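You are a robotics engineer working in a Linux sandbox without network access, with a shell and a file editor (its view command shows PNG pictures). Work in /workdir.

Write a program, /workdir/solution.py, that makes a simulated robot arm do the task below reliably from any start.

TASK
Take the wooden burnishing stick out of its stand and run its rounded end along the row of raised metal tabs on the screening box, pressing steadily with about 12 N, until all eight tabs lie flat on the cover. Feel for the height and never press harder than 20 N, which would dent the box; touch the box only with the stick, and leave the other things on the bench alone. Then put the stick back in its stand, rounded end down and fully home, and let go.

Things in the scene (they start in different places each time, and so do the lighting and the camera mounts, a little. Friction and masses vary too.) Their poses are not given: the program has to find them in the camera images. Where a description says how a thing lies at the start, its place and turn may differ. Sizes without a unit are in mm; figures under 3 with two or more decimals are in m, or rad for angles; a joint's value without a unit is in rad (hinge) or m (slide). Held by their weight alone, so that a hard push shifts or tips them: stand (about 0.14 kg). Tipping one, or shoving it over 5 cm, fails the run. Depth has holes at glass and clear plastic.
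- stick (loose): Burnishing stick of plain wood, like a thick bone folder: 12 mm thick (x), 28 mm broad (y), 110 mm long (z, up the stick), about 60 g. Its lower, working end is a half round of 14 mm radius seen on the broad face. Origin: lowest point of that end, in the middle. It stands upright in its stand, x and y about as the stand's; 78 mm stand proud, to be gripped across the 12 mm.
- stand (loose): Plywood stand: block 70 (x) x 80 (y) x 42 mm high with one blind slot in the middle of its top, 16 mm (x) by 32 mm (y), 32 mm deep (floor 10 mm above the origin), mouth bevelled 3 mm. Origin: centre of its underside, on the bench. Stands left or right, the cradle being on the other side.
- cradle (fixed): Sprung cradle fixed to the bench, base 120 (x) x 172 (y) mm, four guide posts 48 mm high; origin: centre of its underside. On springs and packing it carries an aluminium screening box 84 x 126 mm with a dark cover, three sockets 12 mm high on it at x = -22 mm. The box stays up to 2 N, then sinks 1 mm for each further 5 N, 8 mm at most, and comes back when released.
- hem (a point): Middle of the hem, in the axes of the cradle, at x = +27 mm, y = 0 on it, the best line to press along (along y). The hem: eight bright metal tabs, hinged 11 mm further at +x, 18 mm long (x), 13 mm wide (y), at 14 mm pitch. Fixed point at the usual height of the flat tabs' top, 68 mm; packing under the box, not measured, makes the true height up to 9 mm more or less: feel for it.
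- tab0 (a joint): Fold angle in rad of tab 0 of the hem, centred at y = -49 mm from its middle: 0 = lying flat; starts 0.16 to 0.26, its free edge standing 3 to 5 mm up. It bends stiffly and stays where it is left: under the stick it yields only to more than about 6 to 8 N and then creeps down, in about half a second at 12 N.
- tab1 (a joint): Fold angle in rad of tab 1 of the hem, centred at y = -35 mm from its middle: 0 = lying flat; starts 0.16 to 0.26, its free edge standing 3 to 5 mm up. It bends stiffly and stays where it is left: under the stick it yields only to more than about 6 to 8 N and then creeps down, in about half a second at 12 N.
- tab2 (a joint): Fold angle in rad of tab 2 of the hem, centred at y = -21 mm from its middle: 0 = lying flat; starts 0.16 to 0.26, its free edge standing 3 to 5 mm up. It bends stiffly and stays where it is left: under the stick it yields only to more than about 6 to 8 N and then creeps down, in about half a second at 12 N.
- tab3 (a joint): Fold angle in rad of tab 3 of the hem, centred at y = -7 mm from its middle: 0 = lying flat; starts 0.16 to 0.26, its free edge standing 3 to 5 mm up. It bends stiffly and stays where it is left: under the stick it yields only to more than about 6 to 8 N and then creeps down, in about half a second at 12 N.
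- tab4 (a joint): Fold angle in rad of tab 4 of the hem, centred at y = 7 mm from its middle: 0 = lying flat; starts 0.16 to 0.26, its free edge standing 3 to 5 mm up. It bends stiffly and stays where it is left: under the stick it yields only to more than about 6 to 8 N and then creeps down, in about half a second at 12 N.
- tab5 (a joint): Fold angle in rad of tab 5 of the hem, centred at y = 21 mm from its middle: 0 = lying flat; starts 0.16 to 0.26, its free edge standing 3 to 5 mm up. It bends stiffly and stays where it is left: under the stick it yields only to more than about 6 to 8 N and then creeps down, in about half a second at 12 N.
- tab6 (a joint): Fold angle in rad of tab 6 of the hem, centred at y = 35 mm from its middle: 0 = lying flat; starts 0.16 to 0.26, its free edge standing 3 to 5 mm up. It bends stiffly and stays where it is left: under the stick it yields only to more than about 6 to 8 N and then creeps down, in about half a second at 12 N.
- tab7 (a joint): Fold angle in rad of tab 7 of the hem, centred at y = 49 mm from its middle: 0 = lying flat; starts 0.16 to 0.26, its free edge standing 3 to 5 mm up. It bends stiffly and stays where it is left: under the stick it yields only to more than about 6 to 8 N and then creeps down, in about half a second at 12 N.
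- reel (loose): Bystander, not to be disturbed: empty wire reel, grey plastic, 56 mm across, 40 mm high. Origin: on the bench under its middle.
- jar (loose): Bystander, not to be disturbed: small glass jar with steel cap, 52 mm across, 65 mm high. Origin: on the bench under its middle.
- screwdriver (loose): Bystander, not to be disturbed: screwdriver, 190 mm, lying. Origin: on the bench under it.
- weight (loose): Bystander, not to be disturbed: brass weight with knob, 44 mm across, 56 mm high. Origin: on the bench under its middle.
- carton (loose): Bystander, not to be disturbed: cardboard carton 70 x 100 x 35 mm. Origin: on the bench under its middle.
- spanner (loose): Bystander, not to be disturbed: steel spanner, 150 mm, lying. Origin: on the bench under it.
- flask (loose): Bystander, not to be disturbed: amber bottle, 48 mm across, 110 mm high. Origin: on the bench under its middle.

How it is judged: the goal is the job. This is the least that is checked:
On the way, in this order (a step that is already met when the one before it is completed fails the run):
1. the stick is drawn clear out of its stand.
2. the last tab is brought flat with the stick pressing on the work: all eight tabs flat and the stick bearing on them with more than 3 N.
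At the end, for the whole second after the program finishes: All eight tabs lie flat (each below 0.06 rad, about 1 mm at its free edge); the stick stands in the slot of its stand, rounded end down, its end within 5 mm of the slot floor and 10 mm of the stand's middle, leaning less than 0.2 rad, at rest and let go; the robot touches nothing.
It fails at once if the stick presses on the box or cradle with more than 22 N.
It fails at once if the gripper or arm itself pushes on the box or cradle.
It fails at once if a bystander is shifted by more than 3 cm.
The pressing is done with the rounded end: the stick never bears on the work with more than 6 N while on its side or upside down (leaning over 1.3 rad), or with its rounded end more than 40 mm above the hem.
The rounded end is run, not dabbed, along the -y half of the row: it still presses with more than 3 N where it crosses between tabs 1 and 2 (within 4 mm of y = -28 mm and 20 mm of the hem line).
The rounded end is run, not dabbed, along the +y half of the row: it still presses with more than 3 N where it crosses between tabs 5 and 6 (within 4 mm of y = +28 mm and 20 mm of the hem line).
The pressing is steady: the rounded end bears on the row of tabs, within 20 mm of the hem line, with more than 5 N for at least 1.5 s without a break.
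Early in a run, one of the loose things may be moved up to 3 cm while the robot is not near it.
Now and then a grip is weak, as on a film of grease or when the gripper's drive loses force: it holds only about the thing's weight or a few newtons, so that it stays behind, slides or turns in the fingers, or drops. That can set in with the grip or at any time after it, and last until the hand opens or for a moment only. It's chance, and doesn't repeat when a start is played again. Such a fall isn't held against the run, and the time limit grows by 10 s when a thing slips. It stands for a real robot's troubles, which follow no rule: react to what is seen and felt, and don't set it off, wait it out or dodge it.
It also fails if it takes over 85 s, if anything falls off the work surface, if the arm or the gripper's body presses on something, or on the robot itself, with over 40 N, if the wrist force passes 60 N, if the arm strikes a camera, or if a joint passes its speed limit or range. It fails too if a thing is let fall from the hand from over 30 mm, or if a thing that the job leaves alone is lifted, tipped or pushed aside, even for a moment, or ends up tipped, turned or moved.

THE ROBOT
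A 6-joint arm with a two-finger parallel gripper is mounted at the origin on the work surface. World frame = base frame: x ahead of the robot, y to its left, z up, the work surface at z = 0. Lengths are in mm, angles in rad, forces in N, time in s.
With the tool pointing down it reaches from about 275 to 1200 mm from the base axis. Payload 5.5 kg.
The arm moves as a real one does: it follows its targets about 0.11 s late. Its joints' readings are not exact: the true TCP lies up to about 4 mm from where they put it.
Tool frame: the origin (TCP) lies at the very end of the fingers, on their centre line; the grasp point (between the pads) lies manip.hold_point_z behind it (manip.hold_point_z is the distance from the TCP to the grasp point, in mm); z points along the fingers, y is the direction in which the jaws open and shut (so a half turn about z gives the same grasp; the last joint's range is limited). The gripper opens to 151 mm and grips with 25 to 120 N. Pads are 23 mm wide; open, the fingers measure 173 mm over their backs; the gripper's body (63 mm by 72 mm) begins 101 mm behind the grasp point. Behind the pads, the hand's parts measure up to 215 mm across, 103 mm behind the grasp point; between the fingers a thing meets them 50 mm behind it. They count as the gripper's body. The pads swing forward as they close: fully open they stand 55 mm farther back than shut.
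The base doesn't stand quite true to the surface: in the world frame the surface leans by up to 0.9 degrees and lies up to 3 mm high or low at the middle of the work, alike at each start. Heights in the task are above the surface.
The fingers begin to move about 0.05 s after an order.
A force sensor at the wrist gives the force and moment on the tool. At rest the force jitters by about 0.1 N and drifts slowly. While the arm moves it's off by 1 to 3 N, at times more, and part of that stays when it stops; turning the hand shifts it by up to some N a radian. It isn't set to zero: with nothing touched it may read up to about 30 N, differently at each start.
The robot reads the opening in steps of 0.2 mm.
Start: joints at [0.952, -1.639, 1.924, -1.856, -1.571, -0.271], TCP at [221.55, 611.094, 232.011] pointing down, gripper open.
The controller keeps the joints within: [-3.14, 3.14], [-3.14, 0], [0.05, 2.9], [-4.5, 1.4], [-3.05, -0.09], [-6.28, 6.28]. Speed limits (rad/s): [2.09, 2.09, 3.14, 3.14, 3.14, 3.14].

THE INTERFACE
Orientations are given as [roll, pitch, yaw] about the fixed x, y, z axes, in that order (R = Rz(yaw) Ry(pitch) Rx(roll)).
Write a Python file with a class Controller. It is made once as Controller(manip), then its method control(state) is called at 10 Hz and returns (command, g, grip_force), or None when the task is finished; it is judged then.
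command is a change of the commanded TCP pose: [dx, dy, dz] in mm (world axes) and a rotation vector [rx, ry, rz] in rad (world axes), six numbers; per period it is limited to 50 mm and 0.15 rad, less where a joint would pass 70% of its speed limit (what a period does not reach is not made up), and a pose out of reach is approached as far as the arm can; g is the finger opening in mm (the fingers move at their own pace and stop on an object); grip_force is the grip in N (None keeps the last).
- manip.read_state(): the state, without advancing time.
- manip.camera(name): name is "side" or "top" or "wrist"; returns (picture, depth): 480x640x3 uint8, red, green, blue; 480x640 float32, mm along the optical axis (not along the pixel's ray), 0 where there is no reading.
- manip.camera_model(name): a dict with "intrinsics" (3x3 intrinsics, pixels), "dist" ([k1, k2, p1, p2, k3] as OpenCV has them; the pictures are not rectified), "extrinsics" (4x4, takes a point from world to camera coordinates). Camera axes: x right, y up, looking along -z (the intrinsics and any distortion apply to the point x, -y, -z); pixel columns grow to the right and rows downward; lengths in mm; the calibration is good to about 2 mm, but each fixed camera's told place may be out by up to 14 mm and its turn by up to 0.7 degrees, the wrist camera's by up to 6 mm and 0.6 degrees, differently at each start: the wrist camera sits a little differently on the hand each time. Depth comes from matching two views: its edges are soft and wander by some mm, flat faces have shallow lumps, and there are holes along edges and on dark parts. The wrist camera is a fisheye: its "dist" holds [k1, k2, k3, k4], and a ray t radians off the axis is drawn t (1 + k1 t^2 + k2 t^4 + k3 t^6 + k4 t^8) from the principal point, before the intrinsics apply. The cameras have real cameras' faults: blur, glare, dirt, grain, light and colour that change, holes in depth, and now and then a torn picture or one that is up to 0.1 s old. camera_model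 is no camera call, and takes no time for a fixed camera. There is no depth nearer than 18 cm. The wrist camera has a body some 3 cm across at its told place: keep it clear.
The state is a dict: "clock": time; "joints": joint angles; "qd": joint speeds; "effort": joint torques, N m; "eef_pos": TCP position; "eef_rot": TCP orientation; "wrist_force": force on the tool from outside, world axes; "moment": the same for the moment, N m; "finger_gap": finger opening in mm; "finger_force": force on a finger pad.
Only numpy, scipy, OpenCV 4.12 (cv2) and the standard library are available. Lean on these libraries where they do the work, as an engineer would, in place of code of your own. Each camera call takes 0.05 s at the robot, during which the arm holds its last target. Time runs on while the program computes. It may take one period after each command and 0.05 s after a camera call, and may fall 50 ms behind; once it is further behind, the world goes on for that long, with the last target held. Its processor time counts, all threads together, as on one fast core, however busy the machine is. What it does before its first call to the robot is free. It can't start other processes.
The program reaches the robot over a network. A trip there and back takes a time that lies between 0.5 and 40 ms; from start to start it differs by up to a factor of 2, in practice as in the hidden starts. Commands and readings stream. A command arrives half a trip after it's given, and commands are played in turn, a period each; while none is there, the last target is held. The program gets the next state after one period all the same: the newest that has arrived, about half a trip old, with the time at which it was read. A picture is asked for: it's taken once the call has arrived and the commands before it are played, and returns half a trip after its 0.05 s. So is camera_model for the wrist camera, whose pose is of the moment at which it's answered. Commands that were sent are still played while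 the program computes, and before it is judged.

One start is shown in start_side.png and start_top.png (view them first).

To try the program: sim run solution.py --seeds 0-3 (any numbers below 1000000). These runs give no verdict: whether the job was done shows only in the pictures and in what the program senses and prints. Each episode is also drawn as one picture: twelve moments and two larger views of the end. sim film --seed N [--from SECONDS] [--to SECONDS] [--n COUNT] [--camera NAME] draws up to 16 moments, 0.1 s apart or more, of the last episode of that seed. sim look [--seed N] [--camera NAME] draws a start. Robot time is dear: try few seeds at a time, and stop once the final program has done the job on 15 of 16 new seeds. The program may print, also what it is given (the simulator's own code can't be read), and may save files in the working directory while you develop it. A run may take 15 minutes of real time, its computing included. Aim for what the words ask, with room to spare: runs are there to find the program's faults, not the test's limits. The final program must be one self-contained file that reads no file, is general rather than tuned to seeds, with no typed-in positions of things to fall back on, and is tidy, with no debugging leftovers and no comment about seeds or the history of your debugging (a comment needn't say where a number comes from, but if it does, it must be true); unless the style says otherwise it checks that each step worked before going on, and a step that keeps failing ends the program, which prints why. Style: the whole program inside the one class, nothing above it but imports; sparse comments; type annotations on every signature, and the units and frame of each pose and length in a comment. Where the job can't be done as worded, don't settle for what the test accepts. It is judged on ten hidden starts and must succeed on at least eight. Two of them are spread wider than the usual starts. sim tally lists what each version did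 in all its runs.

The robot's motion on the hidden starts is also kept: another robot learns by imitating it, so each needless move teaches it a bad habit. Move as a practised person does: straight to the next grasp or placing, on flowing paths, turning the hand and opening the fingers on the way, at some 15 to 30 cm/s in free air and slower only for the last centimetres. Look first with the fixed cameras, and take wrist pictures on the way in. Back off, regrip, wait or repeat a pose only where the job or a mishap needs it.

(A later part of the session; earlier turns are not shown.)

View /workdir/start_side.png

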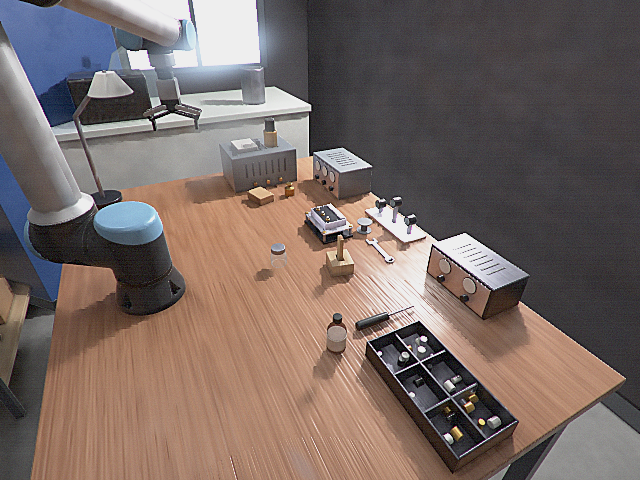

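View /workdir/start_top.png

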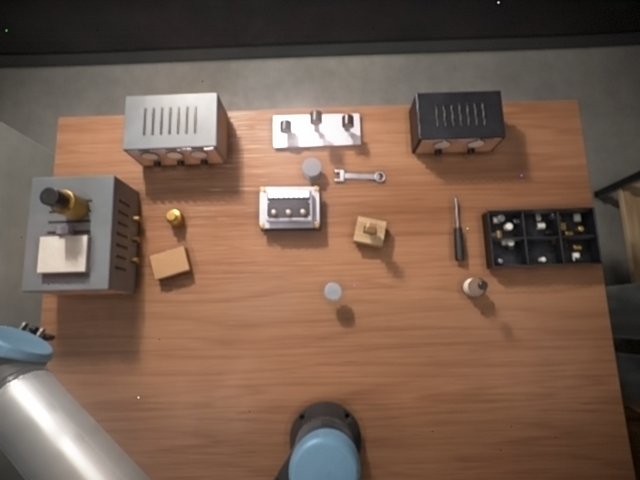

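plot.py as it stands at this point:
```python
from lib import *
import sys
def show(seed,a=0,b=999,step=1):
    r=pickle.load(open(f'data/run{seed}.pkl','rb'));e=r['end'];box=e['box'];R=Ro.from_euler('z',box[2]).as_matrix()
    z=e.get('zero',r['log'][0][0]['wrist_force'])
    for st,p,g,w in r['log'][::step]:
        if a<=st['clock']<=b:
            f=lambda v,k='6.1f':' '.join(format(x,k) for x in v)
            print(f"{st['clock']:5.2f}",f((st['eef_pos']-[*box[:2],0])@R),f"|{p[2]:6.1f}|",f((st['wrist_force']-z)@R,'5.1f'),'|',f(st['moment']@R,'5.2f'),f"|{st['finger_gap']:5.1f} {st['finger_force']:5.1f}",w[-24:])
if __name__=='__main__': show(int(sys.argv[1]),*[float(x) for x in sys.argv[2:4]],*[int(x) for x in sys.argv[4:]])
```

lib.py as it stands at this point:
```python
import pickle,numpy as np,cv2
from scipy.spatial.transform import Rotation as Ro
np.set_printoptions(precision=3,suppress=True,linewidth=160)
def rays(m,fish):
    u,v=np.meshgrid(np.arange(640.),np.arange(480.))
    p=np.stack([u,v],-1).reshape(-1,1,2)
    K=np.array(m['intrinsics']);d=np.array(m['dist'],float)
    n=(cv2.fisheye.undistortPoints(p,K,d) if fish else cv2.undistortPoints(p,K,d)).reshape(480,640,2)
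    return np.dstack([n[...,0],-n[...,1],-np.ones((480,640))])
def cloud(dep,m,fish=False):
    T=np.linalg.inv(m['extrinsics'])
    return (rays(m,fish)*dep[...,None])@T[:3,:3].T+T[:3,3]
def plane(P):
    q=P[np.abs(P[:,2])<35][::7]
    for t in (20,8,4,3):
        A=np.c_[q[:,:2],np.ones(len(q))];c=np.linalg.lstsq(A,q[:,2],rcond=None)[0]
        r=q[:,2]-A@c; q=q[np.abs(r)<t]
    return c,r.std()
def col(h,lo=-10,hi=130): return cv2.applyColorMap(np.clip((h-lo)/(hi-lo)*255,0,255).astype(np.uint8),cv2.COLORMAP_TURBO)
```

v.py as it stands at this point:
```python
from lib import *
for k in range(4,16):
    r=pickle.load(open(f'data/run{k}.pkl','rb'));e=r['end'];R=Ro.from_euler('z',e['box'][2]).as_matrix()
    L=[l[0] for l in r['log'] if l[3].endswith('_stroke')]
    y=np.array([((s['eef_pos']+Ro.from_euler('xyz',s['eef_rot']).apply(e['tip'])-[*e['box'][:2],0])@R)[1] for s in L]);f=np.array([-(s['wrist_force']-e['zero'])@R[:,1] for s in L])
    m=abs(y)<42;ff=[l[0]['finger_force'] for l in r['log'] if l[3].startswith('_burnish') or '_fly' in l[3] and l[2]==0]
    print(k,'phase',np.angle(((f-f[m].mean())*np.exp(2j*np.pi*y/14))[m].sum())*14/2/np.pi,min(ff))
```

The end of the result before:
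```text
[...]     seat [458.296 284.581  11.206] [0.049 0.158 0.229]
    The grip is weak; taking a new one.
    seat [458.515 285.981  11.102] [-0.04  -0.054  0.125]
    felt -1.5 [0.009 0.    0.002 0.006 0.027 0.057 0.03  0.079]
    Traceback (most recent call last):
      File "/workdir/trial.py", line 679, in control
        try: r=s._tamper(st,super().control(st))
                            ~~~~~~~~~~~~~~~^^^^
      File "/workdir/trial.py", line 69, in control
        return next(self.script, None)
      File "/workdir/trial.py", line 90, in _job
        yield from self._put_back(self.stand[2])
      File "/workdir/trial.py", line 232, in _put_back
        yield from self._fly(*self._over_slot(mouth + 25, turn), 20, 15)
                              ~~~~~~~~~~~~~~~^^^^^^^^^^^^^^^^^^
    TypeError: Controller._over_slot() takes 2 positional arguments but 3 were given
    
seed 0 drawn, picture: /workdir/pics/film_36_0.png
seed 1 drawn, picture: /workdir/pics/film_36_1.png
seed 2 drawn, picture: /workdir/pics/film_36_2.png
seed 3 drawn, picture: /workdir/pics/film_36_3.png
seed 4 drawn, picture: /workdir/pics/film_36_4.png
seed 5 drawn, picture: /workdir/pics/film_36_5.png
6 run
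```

```bash
cd /workdir; sed -n '/^seed 5: ran/,/Trace/p' last.txt; python3 plot.py 5 3.6 10.5 | cut -c1-110; cat > v.py <<'E'
from lib import *
a=[];b=[]
for k in (0,1,3,4):
    r=pickle.load(open(f'data/run{k}.pkl','rb'));m=r['models']['wrist'];s0=r['state0']
    R=Ro.from_euler('xyz',s0['eef_rot']).as_matrix();D=rays(m,True)@np.linalg.inv(m['extrinsics'])[:3,:3].T@R
    n,(im,dep),i,st,sn=r['pics'][-1]
    P=(sn['eye']+D*dep[...,None])@Ro.from_euler('xyz',st['eef_rot']).as_matrix().T+st['eef_pos']
    sl=np.s_[60:300,190:430];pl,_=plane(P[sl][dep[sl]>0]);c=col(P[...,2]-P[...,:2]@pl[:2]-pl[2],-5,80);c[dep==0]=0
    a.append(cv2.resize(im[sl][:,:,::-1],None,fx=2,fy=2,interpolation=2));b.append(cv2.resize(c[sl],None,fx=2,fy=2,interpolation=0))
cv2.imwrite('a.png',np.vstack([np.hstack(a),np.hstack(b)]))
E
python3 v.py
```

View /workdir/a.png

```text
seed 5: ran (31.83 s, 0.35 s of it while the program computed)
  peaks (forces smoothed over 0.04 s; joint_speed as a share of its limit): {'wrist_N': 12.73, 'joint_speed': 0.27}
  printed:
    stand [457.985 284.531  -0.417] 0.014 -6.9
    stand [458.436 285.054  -0.407] 0.012 -6.5
    head [0.058 2.227] 120.9 0.014
    hold [ 0.817 -0.412  0.003] 0.92 102
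    hold [ 0.612  0.703 -0.014] 0.91 104
    The grip is weak; taking a new one.
    hold [ 0.134  6.704 -0.018] 0.88 105
    seat [458.296 284.581  11.206] [0.049 0.158 0.229]
    stand [458.253 285.489  -0.424] 0.012 -6.2
    head [0.036 1.921] 120.9 0.013
    hold [ 0.338 -0.665 -0.005] 0.97 100
    hold [  0.046 -13.745  -0.013] 0.89 90
    The grip is weak; taking a new one.
    hold [0.241 6.75  0.006] 0.97 93
    seat [458.515 285.981  11.102] [-0.04  -0.054  0.125]
    stand [458.127 285.633  -0.429] 0.012 -6.2
    head [-0.277  7.05 ] 120.6 0.015
    hold [ 0.522 -0.631 -0.076] 0.9 102
    hold [-0.239  0.064 -0.008] 0.94 97
    box [ 594.881 -202.433    0.16 ] 0.014 74.4 -4.3
    shades [np.float64(116.0), np.float64(35.0)]
    hold [-0.004 -0.129  0.008] 0.94 106
    box [ 595.121 -203.154    0.154] 0.021 74.3 -3.5
    shades [np.float64(117.0), np.float64(34.0)]
    hold [-0.111 -0.263 -0.002] 0.96 97
    felt -1.5 [0.009 0.    0.002 0.006 0.027 0.057 0.03  0.079]
    Traceback (most recent call last):
 3.60  -58.9  505.2   86.7 |  71.4|   0.2   1.2   0.0 | -0.31 -0.05  0.20 | 30.1   0.0 _take/_descend/_travel
 3.70  -59.1  505.2   77.7 |  71.9|   1.1   1.0  -0.4 | -0.33 -0.04  0.22 | 30.1   0.0 _take/_grip
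 3.80  -59.2  505.2   72.9 |  72.4|   0.8   0.2  -0.3 | -0.33 -0.06  0.23 | 28.4   0.0 _take/_grip
 3.90  -59.2  505.2   71.8 |  72.4|   0.5   0.6   0.2 | -0.32 -0.04  0.22 | 13.1   0.0 _take/_grip
 4.00  -58.4  505.3   72.7 |  76.1|   1.5   0.7   2.7 | -0.30 -0.38  0.22 |  7.9 111.0 _take/_travel
 4.18  -58.9  505.2   72.6 |  86.6|   0.6   0.6  -0.2 | -0.33  0.01  0.22 | 11.2  23.6 _take/_travel
 4.28  -59.2  505.2   74.9 |  98.4|   0.8   0.6  -1.1 | -0.33 -0.05  0.21 | 11.7   8.6 _take/_travel
 4.38  -59.3  505.2   82.5 |  94.4|   1.2   0.2  -0.1 | -0.33 -0.05  0.21 | 11.7   8.5 _put_back/_seat
 4.57  -58.5  505.3   97.4 |  90.4|   0.8   0.6   1.6 | -0.33 -0.07  0.22 | 11.7   8.4 _put_back/_seat
 4.67  -58.7  505.3   95.8 |  86.4|   1.1   0.9   0.2 | -0.32 -0.06  0.22 | 11.7   8.4 _put_back/_seat
 4.77  -58.9  505.3   92.0 |  82.4|   0.2   0.6   0.1 | -0.32 -0.05  0.21 | 11.7   8.4 _put_back/_seat
 4.87  -58.9  505.2   88.1 |  78.4|   0.1   0.9   0.0 | -0.33 -0.05  0.21 | 11.7   8.4 _put_back/_seat
 4.97  -59.0  505.2   84.0 |  74.9|   0.3   1.1   0.1 | -0.32 -0.04  0.21 | 11.7   8.4 _put_back/_seat
 5.07  -59.0  505.2   80.0 |  73.2|   0.7   1.1   0.2 | -0.32 -0.05  0.21 | 11.7   8.4 _put_back/_seat
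 5.17  -59.1  505.2   76.4 |  72.3|   1.0   0.5   0.1 | -0.33 -0.04  0.21 | 11.7   8.4 _put_back/_seat
 5.27  -59.1  505.2   73.9 |  71.8|   0.7   0.7   0.0 | -0.32 -0.05  0.22 | 11.7   8.4 _put_back/_seat
 5.37  -59.1  505.2   72.6 |  71.3|   0.8   0.4  -0.2 | -0.33 -0.06  0.21 | 11.7   8.4 _put_back/_seat
 5.47  -59.0  505.2   72.0 |  70.8|   0.8   0.4  -0.1 | -0.33 -0.07  0.22 | 11.7   8.4 _put_back/_seat
 5.57  -58.9  505.2   71.5 |  70.3|   0.8   0.1   1.3 | -0.29 -0.00  0.22 | 11.7   8.5 _put_back/_seat
 5.67  -58.9  505.3   71.0 |  69.8|   0.5   0.4   1.1 | -0.29  0.02  0.22 | 11.7   8.4 _put_back/_seat
 5.77  -58.9  505.3   70.6 |  69.3|   0.6   0.5   1.4 | -0.28  0.01  0.23 | 11.7   8.4 _put_back/_seat
 5.87  -58.9  505.3   70.0 |  68.8|   0.6   0.4   1.6 | -0.29  0.02  0.22 | 11.7   8.4 _put_back/_seat
 5.97  -58.9  505.2   69.5 |  68.3|   0.5   0.6   1.4 | -0.27  0.02  0.21 | 11.7   8.4 _put_back/_seat
 6.07  -58.9  505.3   69.0 |  67.8|   0.7   0.4   1.4 | -0.27  0.01  0.22 | 11.7   8.4 _put_back/_seat
 6.17  -59.0  505.3   68.5 |  67.3|   0.7   0.7   1.5 | -0.27  0.02  0.22 | 11.7   8.4 _put_back/_seat
 6.27  -58.9  505.2   68.1 |  66.8|   0.6   0.9   1.2 | -0.27  0.03  0.21 | 11.7   8.4 _put_back/_seat
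 6.37  -58.9  505.3   67.5 |  66.3|   0.6   0.9   1.2 | -0.27  0.02  0.21 | 11.7   8.4 _put_back/_seat
 6.47  -58.9  505.2   67.1 |  65.8|   0.6   0.7   1.3 | -0.25  0.02  0.21 | 11.7   8.4 _put_back/_seat
 6.57  -58.9  505.2   66.5 |  65.3|   0.7   0.9   1.4 | -0.26  0.02  0.21 | 11.7   8.4 _put_back/_seat
 6.67  -58.9  505.3   66.1 |  66.1|   0.9   0.7   1.4 | -0.27  0.02  0.22 | 11.7   8.4 _put_back/_seat
 6.77  -58.9  505.2   65.6 |  66.1|   0.6   0.5   1.2 | -0.29 -0.01  0.22 | 11.7   8.5 _put_back
 6.95  -59.0  505.2   65.9 |  66.1|   1.0   0.7   0.6 | -0.32 -0.05  0.22 | 13.1   0.0 _put_back
 7.05  -58.9  505.2   66.1 |  69.0|   0.7   0.4   0.6 | -0.32 -0.06  0.22 | 28.7   0.0 _put_back/_travel
 7.15  -59.0  505.2   66.1 |  77.6|   0.6   0.7   0.2 | -0.32 -0.06  0.22 | 43.5   0.0 _put_back/_travel
 7.25  -59.1  505.2   68.1 |  92.1|   0.7   0.1  -0.0 | -0.33 -0.05  0.23 | 44.0   0.0 _put_back/_travel
 7.35  -59.2  505.2   74.4 | 110.8|   0.8   0.7  -0.7 | -0.32 -0.06  0.21 | 44.0   0.0 _put_back/_travel
 7.45  -59.2  505.2   86.4 | 125.2|   0.5  -0.1  -0.6 | -0.33 -0.05  0.21 | 44.0   0.0 _put_back/_travel
 7.55  -59.0  505.2  103.0 | 133.9|  -0.3   0.5   1.2 | -0.31 -0.07  0.21 | 44.0   0.0 _put_back/_travel
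 7.65  -58.7  505.3  118.8 | 136.8|   0.8   0.5   1.6 | -0.32 -0.07  0.22 | 44.0   0.0 _put_back/_travel
 7.75  -58.6  505.3  129.8 | 136.6|   0.8   1.0   1.5 | -0.32 -0.04  0.21 | 44.0   0.0 _take/_descend/_travel
 7.93  -58.7  505.3  136.6 | 128.7|   0.8   0.5   0.5 | -0.33 -0.06  0.21 | 42.5   0.0 _take/_descend/_travel
 8.03  -58.8  505.2  136.4 | 117.4|   0.7   0.9   1.6 | -0.32 -0.04  0.21 | 30.1   0.0 _take/_descend/_travel
 8.13  -58.7  505.3  131.5 | 106.1|   0.9   0.8   1.7 | -0.31 -0.05  0.21 | 30.1   0.0 _take/_descend/_travel
 8.23  -58.9  505.4  121.9 |  94.7|   1.2   0.9   0.5 | -0.32 -0.05  0.21 | 30.1   0.0 _take/_descend/_travel
 8.33  -59.1  505.4  110.7 |  83.4|   1.0   1.0   1.0 | -0.31 -0.05  0.21 | 30.1   0.0 _take/_descend/_travel
 8.43  -59.1  505.4   99.4 |  74.7|   1.1   0.4   0.7 | -0.32 -0.04  0.22 | 30.1   0.0 _take/_descend/_travel
 8.53  -59.1  505.4   88.2 |  71.7|   0.7   0.9   0.1 | -0.31 -0.05  0.21 | 30.1   0.0 _take/_descend/_travel
 8.63  -59.3  505.4   78.6 |  72.2|   1.0   1.2  -0.6 | -0.32 -0.05  0.21 | 30.1   0.0 _take/_grip
 8.73  -59.5  505.4   73.3 |  72.7|   1.2   0.5  -0.4 | -0.32 -0.05  0.21 | 28.4   0.0 _take/_grip
 8.83  -59.4  505.4   72.2 |  72.7|   0.9   0.3   0.8 | -0.42 -0.11  0.22 | 13.1   0.1 _take/_grip
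 8.93  -58.7  505.5   73.0 |  76.4|   1.3   0.5   2.9 | -0.31 -0.44  0.22 |  7.9 111.0 _take/_travel
 9.12  -59.1  505.4   73.1 |  86.9|   0.5   0.8  -0.1 | -0.31 -0.01  0.21 | 10.5  45.9 _take/_travel
 9.22  -59.4  505.4   75.2 |  98.7|   0.6   0.7  -1.3 | -0.32 -0.06  0.21 | 12.0   3.3 _take/_travel
 9.32  -59.5  505.4   82.9 |  94.7|   0.9   0.9   0.0 | -0.34 -0.04  0.22 | 12.0   2.7 _put_back/_seat
 9.50  -58.7  505.5   97.8 |  90.7|   0.5   0.3   1.7 | -0.29 -0.02  0.21 | 12.0   1.9 _put_back/_seat
 9.60  -58.9  505.5   96.2 |  88.2|   0.9   0.1   1.7 | -0.35 -0.09  0.23 | 12.0   2.7 _put_back/_seat
 9.70  -59.1  505.4   92.5 |  86.9|   1.2   0.6   0.9 | -0.38 -0.15  0.21 | 12.0   3.1 _put_back/_seat
 9.80  -59.2  505.4   89.4 |  86.3|   1.0   0.2   0.8 | -0.38 -0.15  0.21 | 12.0   3.4 _put_back/_seat
 9.90  -59.2  505.4   87.6 |  85.8|   0.8   0.9   1.0 | -0.38 -0.13  0.22 | 12.0   3.7 _put_back/_seat
10.00  -59.2  505.4   86.6 |  85.3|   0.9   0.5   0.9 | -0.38 -0.15  0.22 | 12.0   2.8 _put_back/_seat
10.10  -59.2  505.4   86.0 |  84.8|   1.0   0.7   0.9 | -0.37 -0.13  0.21 | 12.0   2.7 _put_back/_seat
10.20  -59.2  505.4   85.5 |  84.3|   1.0   0.5   0.6 | -0.36 -0.12  0.22 | 12.0   2.7 _put_back/_seat
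10.30  -59.2  505.4   85.0 |  83.8|   1.0   0.4   0.5 | -0.36 -0.13  0.21 | 12.0   2.8 _put_back/_seat
10.40  -59.2  505.4   84.5 |  83.3|   0.9   0.5   0.8 | -0.37 -0.12  0.22 | 12.0   2.7 _put_back/_seat
10.50  -59.2  505.4   84.0 |  82.8|   1.1   1.0   0.9 | -0.35 -0.13  0.21 | 12.0   2.7 _put_back/_seat
```

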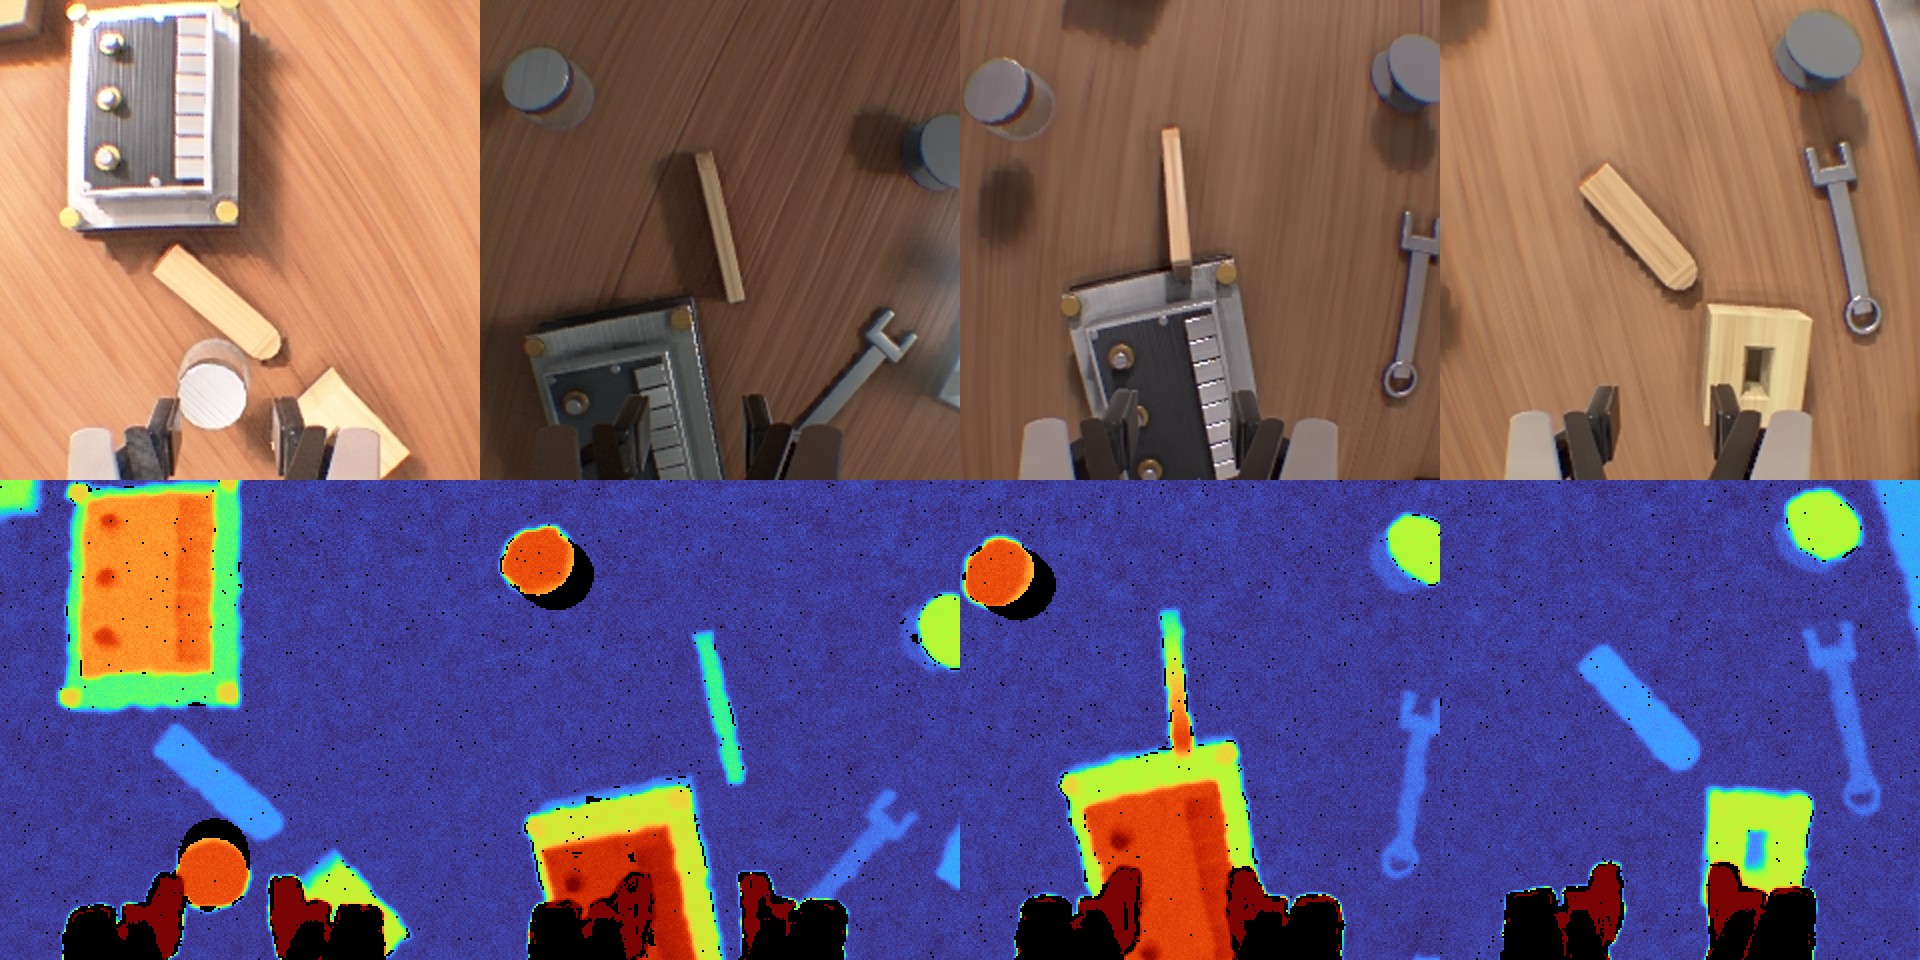

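```bash
cd /workdir; cat > replay.py <<'E'
from lib import *
import importlib,solution
class M:
    hold_point_z=18.
    def __init__(s,r): s.r=r;s.st=r['state0']
    def read_state(s): return s.st
    def camera_model(s,n): return s.r['models'][n]
    def camera(s,n): return s.pic
def at(r,j,c=None):
    c=c or solution.Controller(M(r));m=c.manip
    n,pic,i,st,sn=r['pics'][j];c.__dict__.update(sn);m.pic=pic;m.st=st;return c
def load(k): return pickle.load(open(f'data/{k}.pkl' if isinstance(k,str) else f'data/run{k}.pkl','rb'))
E
for k in 0 1 3 4; do cp data/run$k.pkl data/drop$k.pkl; done
cat > v.py <<'E'
from replay import *
rows=[]
for k in (0,1,3,4):
    r=load(f'drop{k}');row=[]
    for j in (-4,-2,-1):
        c=at(r,j);v=c._wrist_view(np.s_[40:340,140:480]);h=v.points[...,2]
        p=cv2.blur(v.picture,(3,3)).astype(float);warm=(p[...,0]-p[...,2])>0.12*p[...,0]
        hm=cv2.medianBlur(np.float32(np.where(v.clear,h,0)),3)
        crest=cv2.dilate(hm,np.ones((5,5)))-hm<6
        m=np.uint8(warm&crest&(hm>6))
        if j==-4: row.append(cv2.resize(np.dstack([m*255,warm*np.uint8(90),m*255]),(400,300)))
        n,lab,stt,_=cv2.connectedComponentsWithStats(m,connectivity=4)
        im=np.zeros((300,480,3),np.uint8)
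        for l in range(1,n):
            P=v.points[(lab==l)&v.clear]
            if len(P)<80: continue
            mu=P.mean(0);V=np.linalg.svd(P-mu,full_matrices=False)[2];a=V[0];s=np.cross([0,0,1],a);s/=np.linalg.norm(s);B=np.array([a,s,np.cross(a,s)])
            q=(P-mu)@B.T;sz=np.ptp(np.percentile(q,[.5,99.5],axis=0),axis=0);print(k,j,len(P),mu,sz,a,V[2])
            if 85<sz[0]<120 and sz[1]<36:
                Q=(v.points[v.clear]-mu)@B.T
                for x in Q[(abs(Q[:,0])<70)&(abs(Q[:,1])<3)]: cv2.circle(im,(int(240+x[0]*3.4),int(30-x[2]*3.4)),1,(255,255,0),-1)
                for x in q: cv2.circle(im,(int(240+x[0]*3.4),int(230-x[1]*3.4)),1,(0,255,255),-1)
        row.append(im)
    rows.append(np.hstack(row))
cv2.imwrite('a.png',np.vstack(rows))
E
python3 v.py
```

View /workdir/a.png

```text
0 -4 125 [604.948 332.934  35.541] [34.516 17.044 11.687] [-0.92   0.384 -0.081] [-0.156 -0.168  0.973]
0 -4 1417 [445.116 406.523  34.565] [98.419 69.666  9.361] [-0.785  0.619  0.007] [ 0.005 -0.005  1.   ]
0 -4 506 [853.303  93.724  13.523] [95.898 99.474 12.057] [ 0.254  0.967 -0.027] [0.    0.028 1.   ]
0 -4 98 [524.968 235.025  58.719] [55.863 19.819  6.932] [-0.482 -0.876  0.026] [ 0.176 -0.126 -0.976]
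0 -4 94 [455.607 188.703  55.912] [41.169  9.075  7.352] [-0.868  0.49  -0.074] [-0.307 -0.416  0.856]
0 -4 140 [456.72  165.409  30.762] [72.29  10.663  4.358] [-0.795  0.606 -0.001] [-0.021 -0.025  0.999]
0 -4 920 [453.523  89.058  11.424] [107.334  29.5     8.392] [ 0.278 -0.96   0.004] [-0.001  0.004  1.   ]
0 -4 590 [488.699 -32.186  41.506] [79.605 38.419  8.199] [-0.446  0.895 -0.017] [-0.015  0.012  1.   ]
0 -4 120 [62.727 32.853 63.507] [107.86   15.777  14.606] [-0.538  0.667  0.516] [-0.214 -0.7    0.681]
0 -2 1664 [445.861 405.432  34.723] [101.561  69.202  10.297] [-0.745  0.667  0.012] [ 0.016 -0.001  1.   ]
0 -2 245 [509.777 210.907  58.71 ] [98.353 20.225  7.381] [-0.549 -0.836 -0.001] [ 0.168 -0.109 -0.98 ]
0 -2 115 [501.932 264.887  58.182] [23.504 13.968  7.544] [-0.249 -0.948 -0.197] [ 0.009  0.202 -0.979]
0 -2 177 [838.434 111.926  13.405] [61.441 33.354  8.405] [-0.648 -0.761  0.038] [0.038 0.018 0.999]
0 -2 125 [479.382 234.454  57.978] [23.734 17.46   7.387] [0.186 0.973 0.134] [-0.017  0.14  -0.99 ]
0 -2 102 [530.104 186.645  29.846] [39.872 15.951  9.654] [-0.777 -0.621  0.101] [-0.31   0.239 -0.92 ]
0 -2 325 [456.564 198.25   58.09 ] [44.421 31.081 10.718] [-0.295  0.949  0.115] [-0.037 -0.132  0.991]
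0 -2 91 [483.255 168.044  57.195] [27.384  5.259  3.47 ] [ 0.803 -0.595  0.013] [-0.121 -0.142  0.982]
0 -2 441 [460.279 166.469  30.616] [73.302 13.52   3.972] [-0.816  0.578 -0.001] [-0.007 -0.011 -1.   ]
0 -2 1331 [454.605  88.935  11.457] [107.137  28.545   8.065] [ 0.267 -0.964  0.002] [0.012 0.005 1.   ]
0 -2 298 [490.167 -17.493  41.547] [45.607 23.53   8.072] [-0.69   0.723 -0.004] [0.022 0.026 0.999]
0 -2 84 [506.834 -73.706  41.166] [30.379 13.778  8.153] [-0.258 -0.965 -0.048] [ 0.213 -0.105  0.972]
0 -1 1657 [446.103 405.38   34.878] [101.056  68.276   9.382] [-0.74   0.672  0.015] [0.021 0.    1.   ]
0 -1 212 [510.037 213.963  58.539] [99.899 19.183  7.027] [-0.578 -0.816  0.002] [-0.232  0.167  0.958]
0 -1 175 [838.38  111.63   13.516] [61.121 31.085  8.688] [-0.625 -0.78   0.022] [ 0.049 -0.01   0.999]
0 -1 103 [500.716 263.815  57.759] [25.052 12.779  5.109] [ 0.422 -0.897 -0.13 ] [ 0.012 -0.138  0.99 ]
0 -1 159 [478.902 236.933  59.08 ] [26.296 18.655 11.713] [-0.039  0.942  0.333] [-0.095  0.328 -0.94 ]
0 -1 335 [456.859 198.036  58.57 ] [43.273 30.842 12.853] [-0.32   0.933  0.166] [-0.046 -0.19   0.981]
0 -1 91 [483.516 167.727  57.384] [27.312  5.26   6.634] [ 0.807 -0.59   0.023] [-0.294 -0.367  0.882]
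0 -1 444 [459.881 166.926  30.498] [74.589 13.726  3.922] [-0.815  0.58  -0.001] [-0.019 -0.028 -0.999]
0 -1 1309 [454.58   88.504  11.51 ] [108.165  28.165   7.982] [ 0.269 -0.963  0.003] [-0.007  0.001  1.   ]
0 -1 322 [489.239 -17.345  41.529] [46.025 23.769  8.574] [-0.766  0.643 -0.024] [-0.001  0.035  0.999]
0 -1 82 [507.302 -72.265  41.031] [27.961 13.526  6.947] [-0.227 -0.973 -0.046] [-0.33   0.121 -0.936]
1 -4 369 [603.512 -87.377  26.425] [103.014  11.256   8.668] [ 0.591 -0.806  0.01 ] [-0.01   0.005  1.   ]
1 -4 142 [ 616.803 -231.739   72.033] [103.933   4.867   5.816] [ 0.54  -0.841  0.005] [-0.589 -0.374  0.716]
1 -2 553 [604.522 -87.503  26.682] [101.986  11.275   8.587] [ 0.584 -0.812  0.007] [-0.026 -0.01   1.   ]
1 -2 119 [ 603.833 -153.042   46.354] [17.747 14.635  7.942] [ 0.866 -0.496 -0.067] [ 0.056 -0.036  0.998]
1 -2 91 [ 519.567 -207.811   46.391] [15.793 14.504  7.453] [ 0.247  0.969 -0.009] [-0.     0.009  1.   ]
1 -2 97 [ 562.871 -218.363   73.828] [18.217 13.349 12.248] [ 0.963 -0.206 -0.176] [0.252 0.444 0.86 ]
1 -1 554 [604.924 -88.313  26.681] [102.601  11.395   8.385] [ 0.585 -0.811  0.01 ] [0.055 0.053 0.997]
1 -1 118 [ 603.48  -153.158   46.511] [17.368 14.724  7.551] [ 0.779 -0.621 -0.081] [ 0.037 -0.084  0.996]
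1 -1 85 [ 519.748 -207.551   46.35 ] [15.847 14.122  6.129] [ 0.054  0.997 -0.051] [-0.069 -0.047 -0.997]
1 -1 98 [ 562.661 -218.722   73.667] [17.679 13.104 11.972] [ 0.924 -0.236 -0.301] [-0.379 -0.462 -0.802]
3 -4 657 [488.676 111.6    41.6  ] [74.358 49.707  9.   ] [ 1.    -0.028 -0.002] [0.002 0.025 1.   ]
3 -4 91 [839.749  53.834  13.817] [37.672 23.134  3.626] [ 0.988 -0.157 -0.008] [0.01  0.007 1.   ]
3 -4 290 [550.69  -87.778  48.281] [101.482   9.741  10.039] [ 0.21  -0.877  0.432] [-0.088  0.423  0.902]
3 -4 88 [ 491.802 -167.203   43.138] [30.031 13.167  8.329] [0.047 0.918 0.394] [ 0.18  -0.395  0.901]
3 -4 98 [ 529.6   -184.118   70.341] [19.326 16.034 13.416] [ 0.968 -0.014 -0.249] [-0.227 -0.462 -0.858]
3 -4 93 [ 542.946 -223.054   71.157] [19.201 15.927 14.185] [ 0.868 -0.281 -0.41 ] [0.497 0.507 0.704]
3 -4 94 [ 554.524 -260.788   71.197] [19.099 20.604  9.601] [ 0.492 -0.623  0.608] [ 0.404 -0.455 -0.794]
3 -4 98 [ 787.289 -319.507  103.704] [63.088  4.105  9.336] [-0.004  1.    -0.027] [-0.964  0.004  0.266]
3 -2 472 [551.067 -85.874  47.568] [100.644  10.492   9.597] [ 0.2   -0.876  0.44 ] [-0.113  0.425  0.898]
3 -2 104 [ 587.958 -131.687   45.692] [15.279 14.042  9.044] [0.239 0.935 0.263] [-0.198 -0.219  0.956]
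3 -2 119 [ 492.585 -164.213   44.205] [19.289 14.587 11.298] [-0.266  0.893  0.363] [ 0.503 -0.193  0.843]
3 -2 144 [ 530.52  -184.622   70.225] [19.779 17.383 12.386] [ 0.977 -0.212  0.024] [0.058 0.369 0.928]
3 -2 140 [ 554.918 -260.662   70.487] [19.407 17.925 13.92 ] [ 0.979  0.176 -0.102] [0.017 0.427 0.904]
3 -2 182 [ 805.867 -285.443   95.87 ] [78.418 23.408 45.173] [0.961 0.118 0.25 ] [-0.188  0.942  0.278]
3 -1 468 [551.145 -86.637  48.051] [101.581   9.837  10.513] [ 0.211 -0.876  0.433] [-0.108  0.42   0.901]
3 -1 107 [ 588.097 -131.971   45.559] [16.185 14.04   8.138] [0.087 0.937 0.337] [-0.095 -0.329  0.939]
3 -1 118 [ 492.621 -164.097   44.141] [20.832 13.702 10.003] [-0.376  0.877  0.299] [ 0.475 -0.095  0.875]
3 -1 132 [ 531.045 -183.888   70.893] [18.759 16.614 12.559] [ 0.939 -0.301 -0.165] [0.306 0.516 0.8  ]
3 -1 118 [ 556.678 -260.479   71.464] [16.879 17.211 10.357] [ 0.691  0.246 -0.68 ] [0.506 0.508 0.697]
4 -4 170 [460.022 201.236  70.078] [65.754 18.471  8.967] [-0.977  0.209 -0.029] [ 0.06   0.147 -0.987]
4 -4 149 [461.961 171.565   8.948] [109.406   8.841   7.01 ] [-0.994  0.109  0.012] [ 0.044  0.498 -0.866]
4 -4 194 [851.524  52.654  13.694] [65.026 28.441  5.712] [-0.014  1.    -0.024] [ 0.001 -0.024 -1.   ]
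4 -4 98 [909.968 -29.549  12.556] [66.48  25.155 14.24 ] [ 0.131 -0.99  -0.053] [-0.43  -0.009 -0.903]
4 -4 989 [591.672 -88.049  11.05 ] [107.044  28.884   7.996] [ 0.459 -0.889  0.003] [0.004 0.005 1.   ]
4 -4 1525 [ 649.205 -197.404   41.477] [92.069 86.444 19.97 ] [-0.199  0.98   0.003] [ 0.012 -0.001  1.   ]
4 -4 172 [ 788.54  -353.796  105.105] [135.561   6.27    8.881] [ 0.004 -1.     0.024] [-0.919  0.006  0.394]
4 -2 343 [844.359  52.629  14.036] [74.216 47.155  5.322] [-0.302  0.953  0.004] [-0.014 -0.001 -1.   ]
4 -2 158 [445.839 174.343   9.073] [72.257 16.76   7.763] [-0.999  0.053  0.003] [ 0.003  0.116 -0.993]
4 -2 112 [912.459 -34.49   12.65 ] [66.04  24.195 25.181] [ 0.02 -1.   -0.02] [-0.601  0.004 -0.799]
4 -2 97 [861.163 -27.434  13.542] [46.405 14.087  4.801] [ 0.175 -0.984 -0.002] [ 0.026  0.006 -1.   ]
4 -2 1393 [592.236 -87.313  11.336] [107.875  28.456   7.828] [ 0.463 -0.886  0.003] [0.005 0.006 1.   ]
4 -2 1658 [ 653.59  -187.492   41.327] [79.022 65.409 11.403] [-0.801  0.599  0.006] [0.008 0.001 1.   ]
4 -2 383 [ 787.592 -327.186   97.239] [87.341  8.896 33.469] [-0.011 -0.999 -0.031] [-0.976  0.003  0.219]
4 -2 94 [ 780.848 -346.582   36.023] [33.475 17.613 13.713] [-0.423 -0.873 -0.241] [ 0.629 -0.092 -0.772]
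4 -1 341 [845.198  52.662  14.532] [74.079 43.835 16.062] [-0.213  0.977  0.022] [ 0.042  0.031 -0.999]
4 -1 177 [449.812 173.829   9.159] [88.771 18.39   6.932] [-0.996  0.086  0.019] [ 0.008 -0.126  0.992]
4 -1 94 [911.683 -35.191  12.536] [66.735 17.056 11.496] [ 0.059 -0.998 -0.033] [-0.508 -0.002 -0.861]
4 -1 97 [860.731 -25.744  13.867] [42.446 13.724  4.44 ] [ 0.189 -0.982  0.002] [ 0.01  -0.001 -1.   ]
4 -1 1411 [592.114 -86.933  11.306] [108.575  28.17    7.948] [ 0.472 -0.882  0.002] [-0.008 -0.002  1.   ]
4 -1 83 [ 859.717 -111.672   13.335] [34.094 12.035  3.931] [ 0.29  -0.957 -0.018] [ 0.012 -0.015  1.   ]
4 -1 1661 [ 653.558 -187.182   41.257] [79.806 65.705  8.841] [ 0.773 -0.634 -0.   ] [-0.002 -0.003  1.   ]
4 -1 453 [ 788.034 -322.26    93.824] [93.251 15.506 36.845] [-0.038 -0.995  0.095] [-0.992  0.049  0.115]
```

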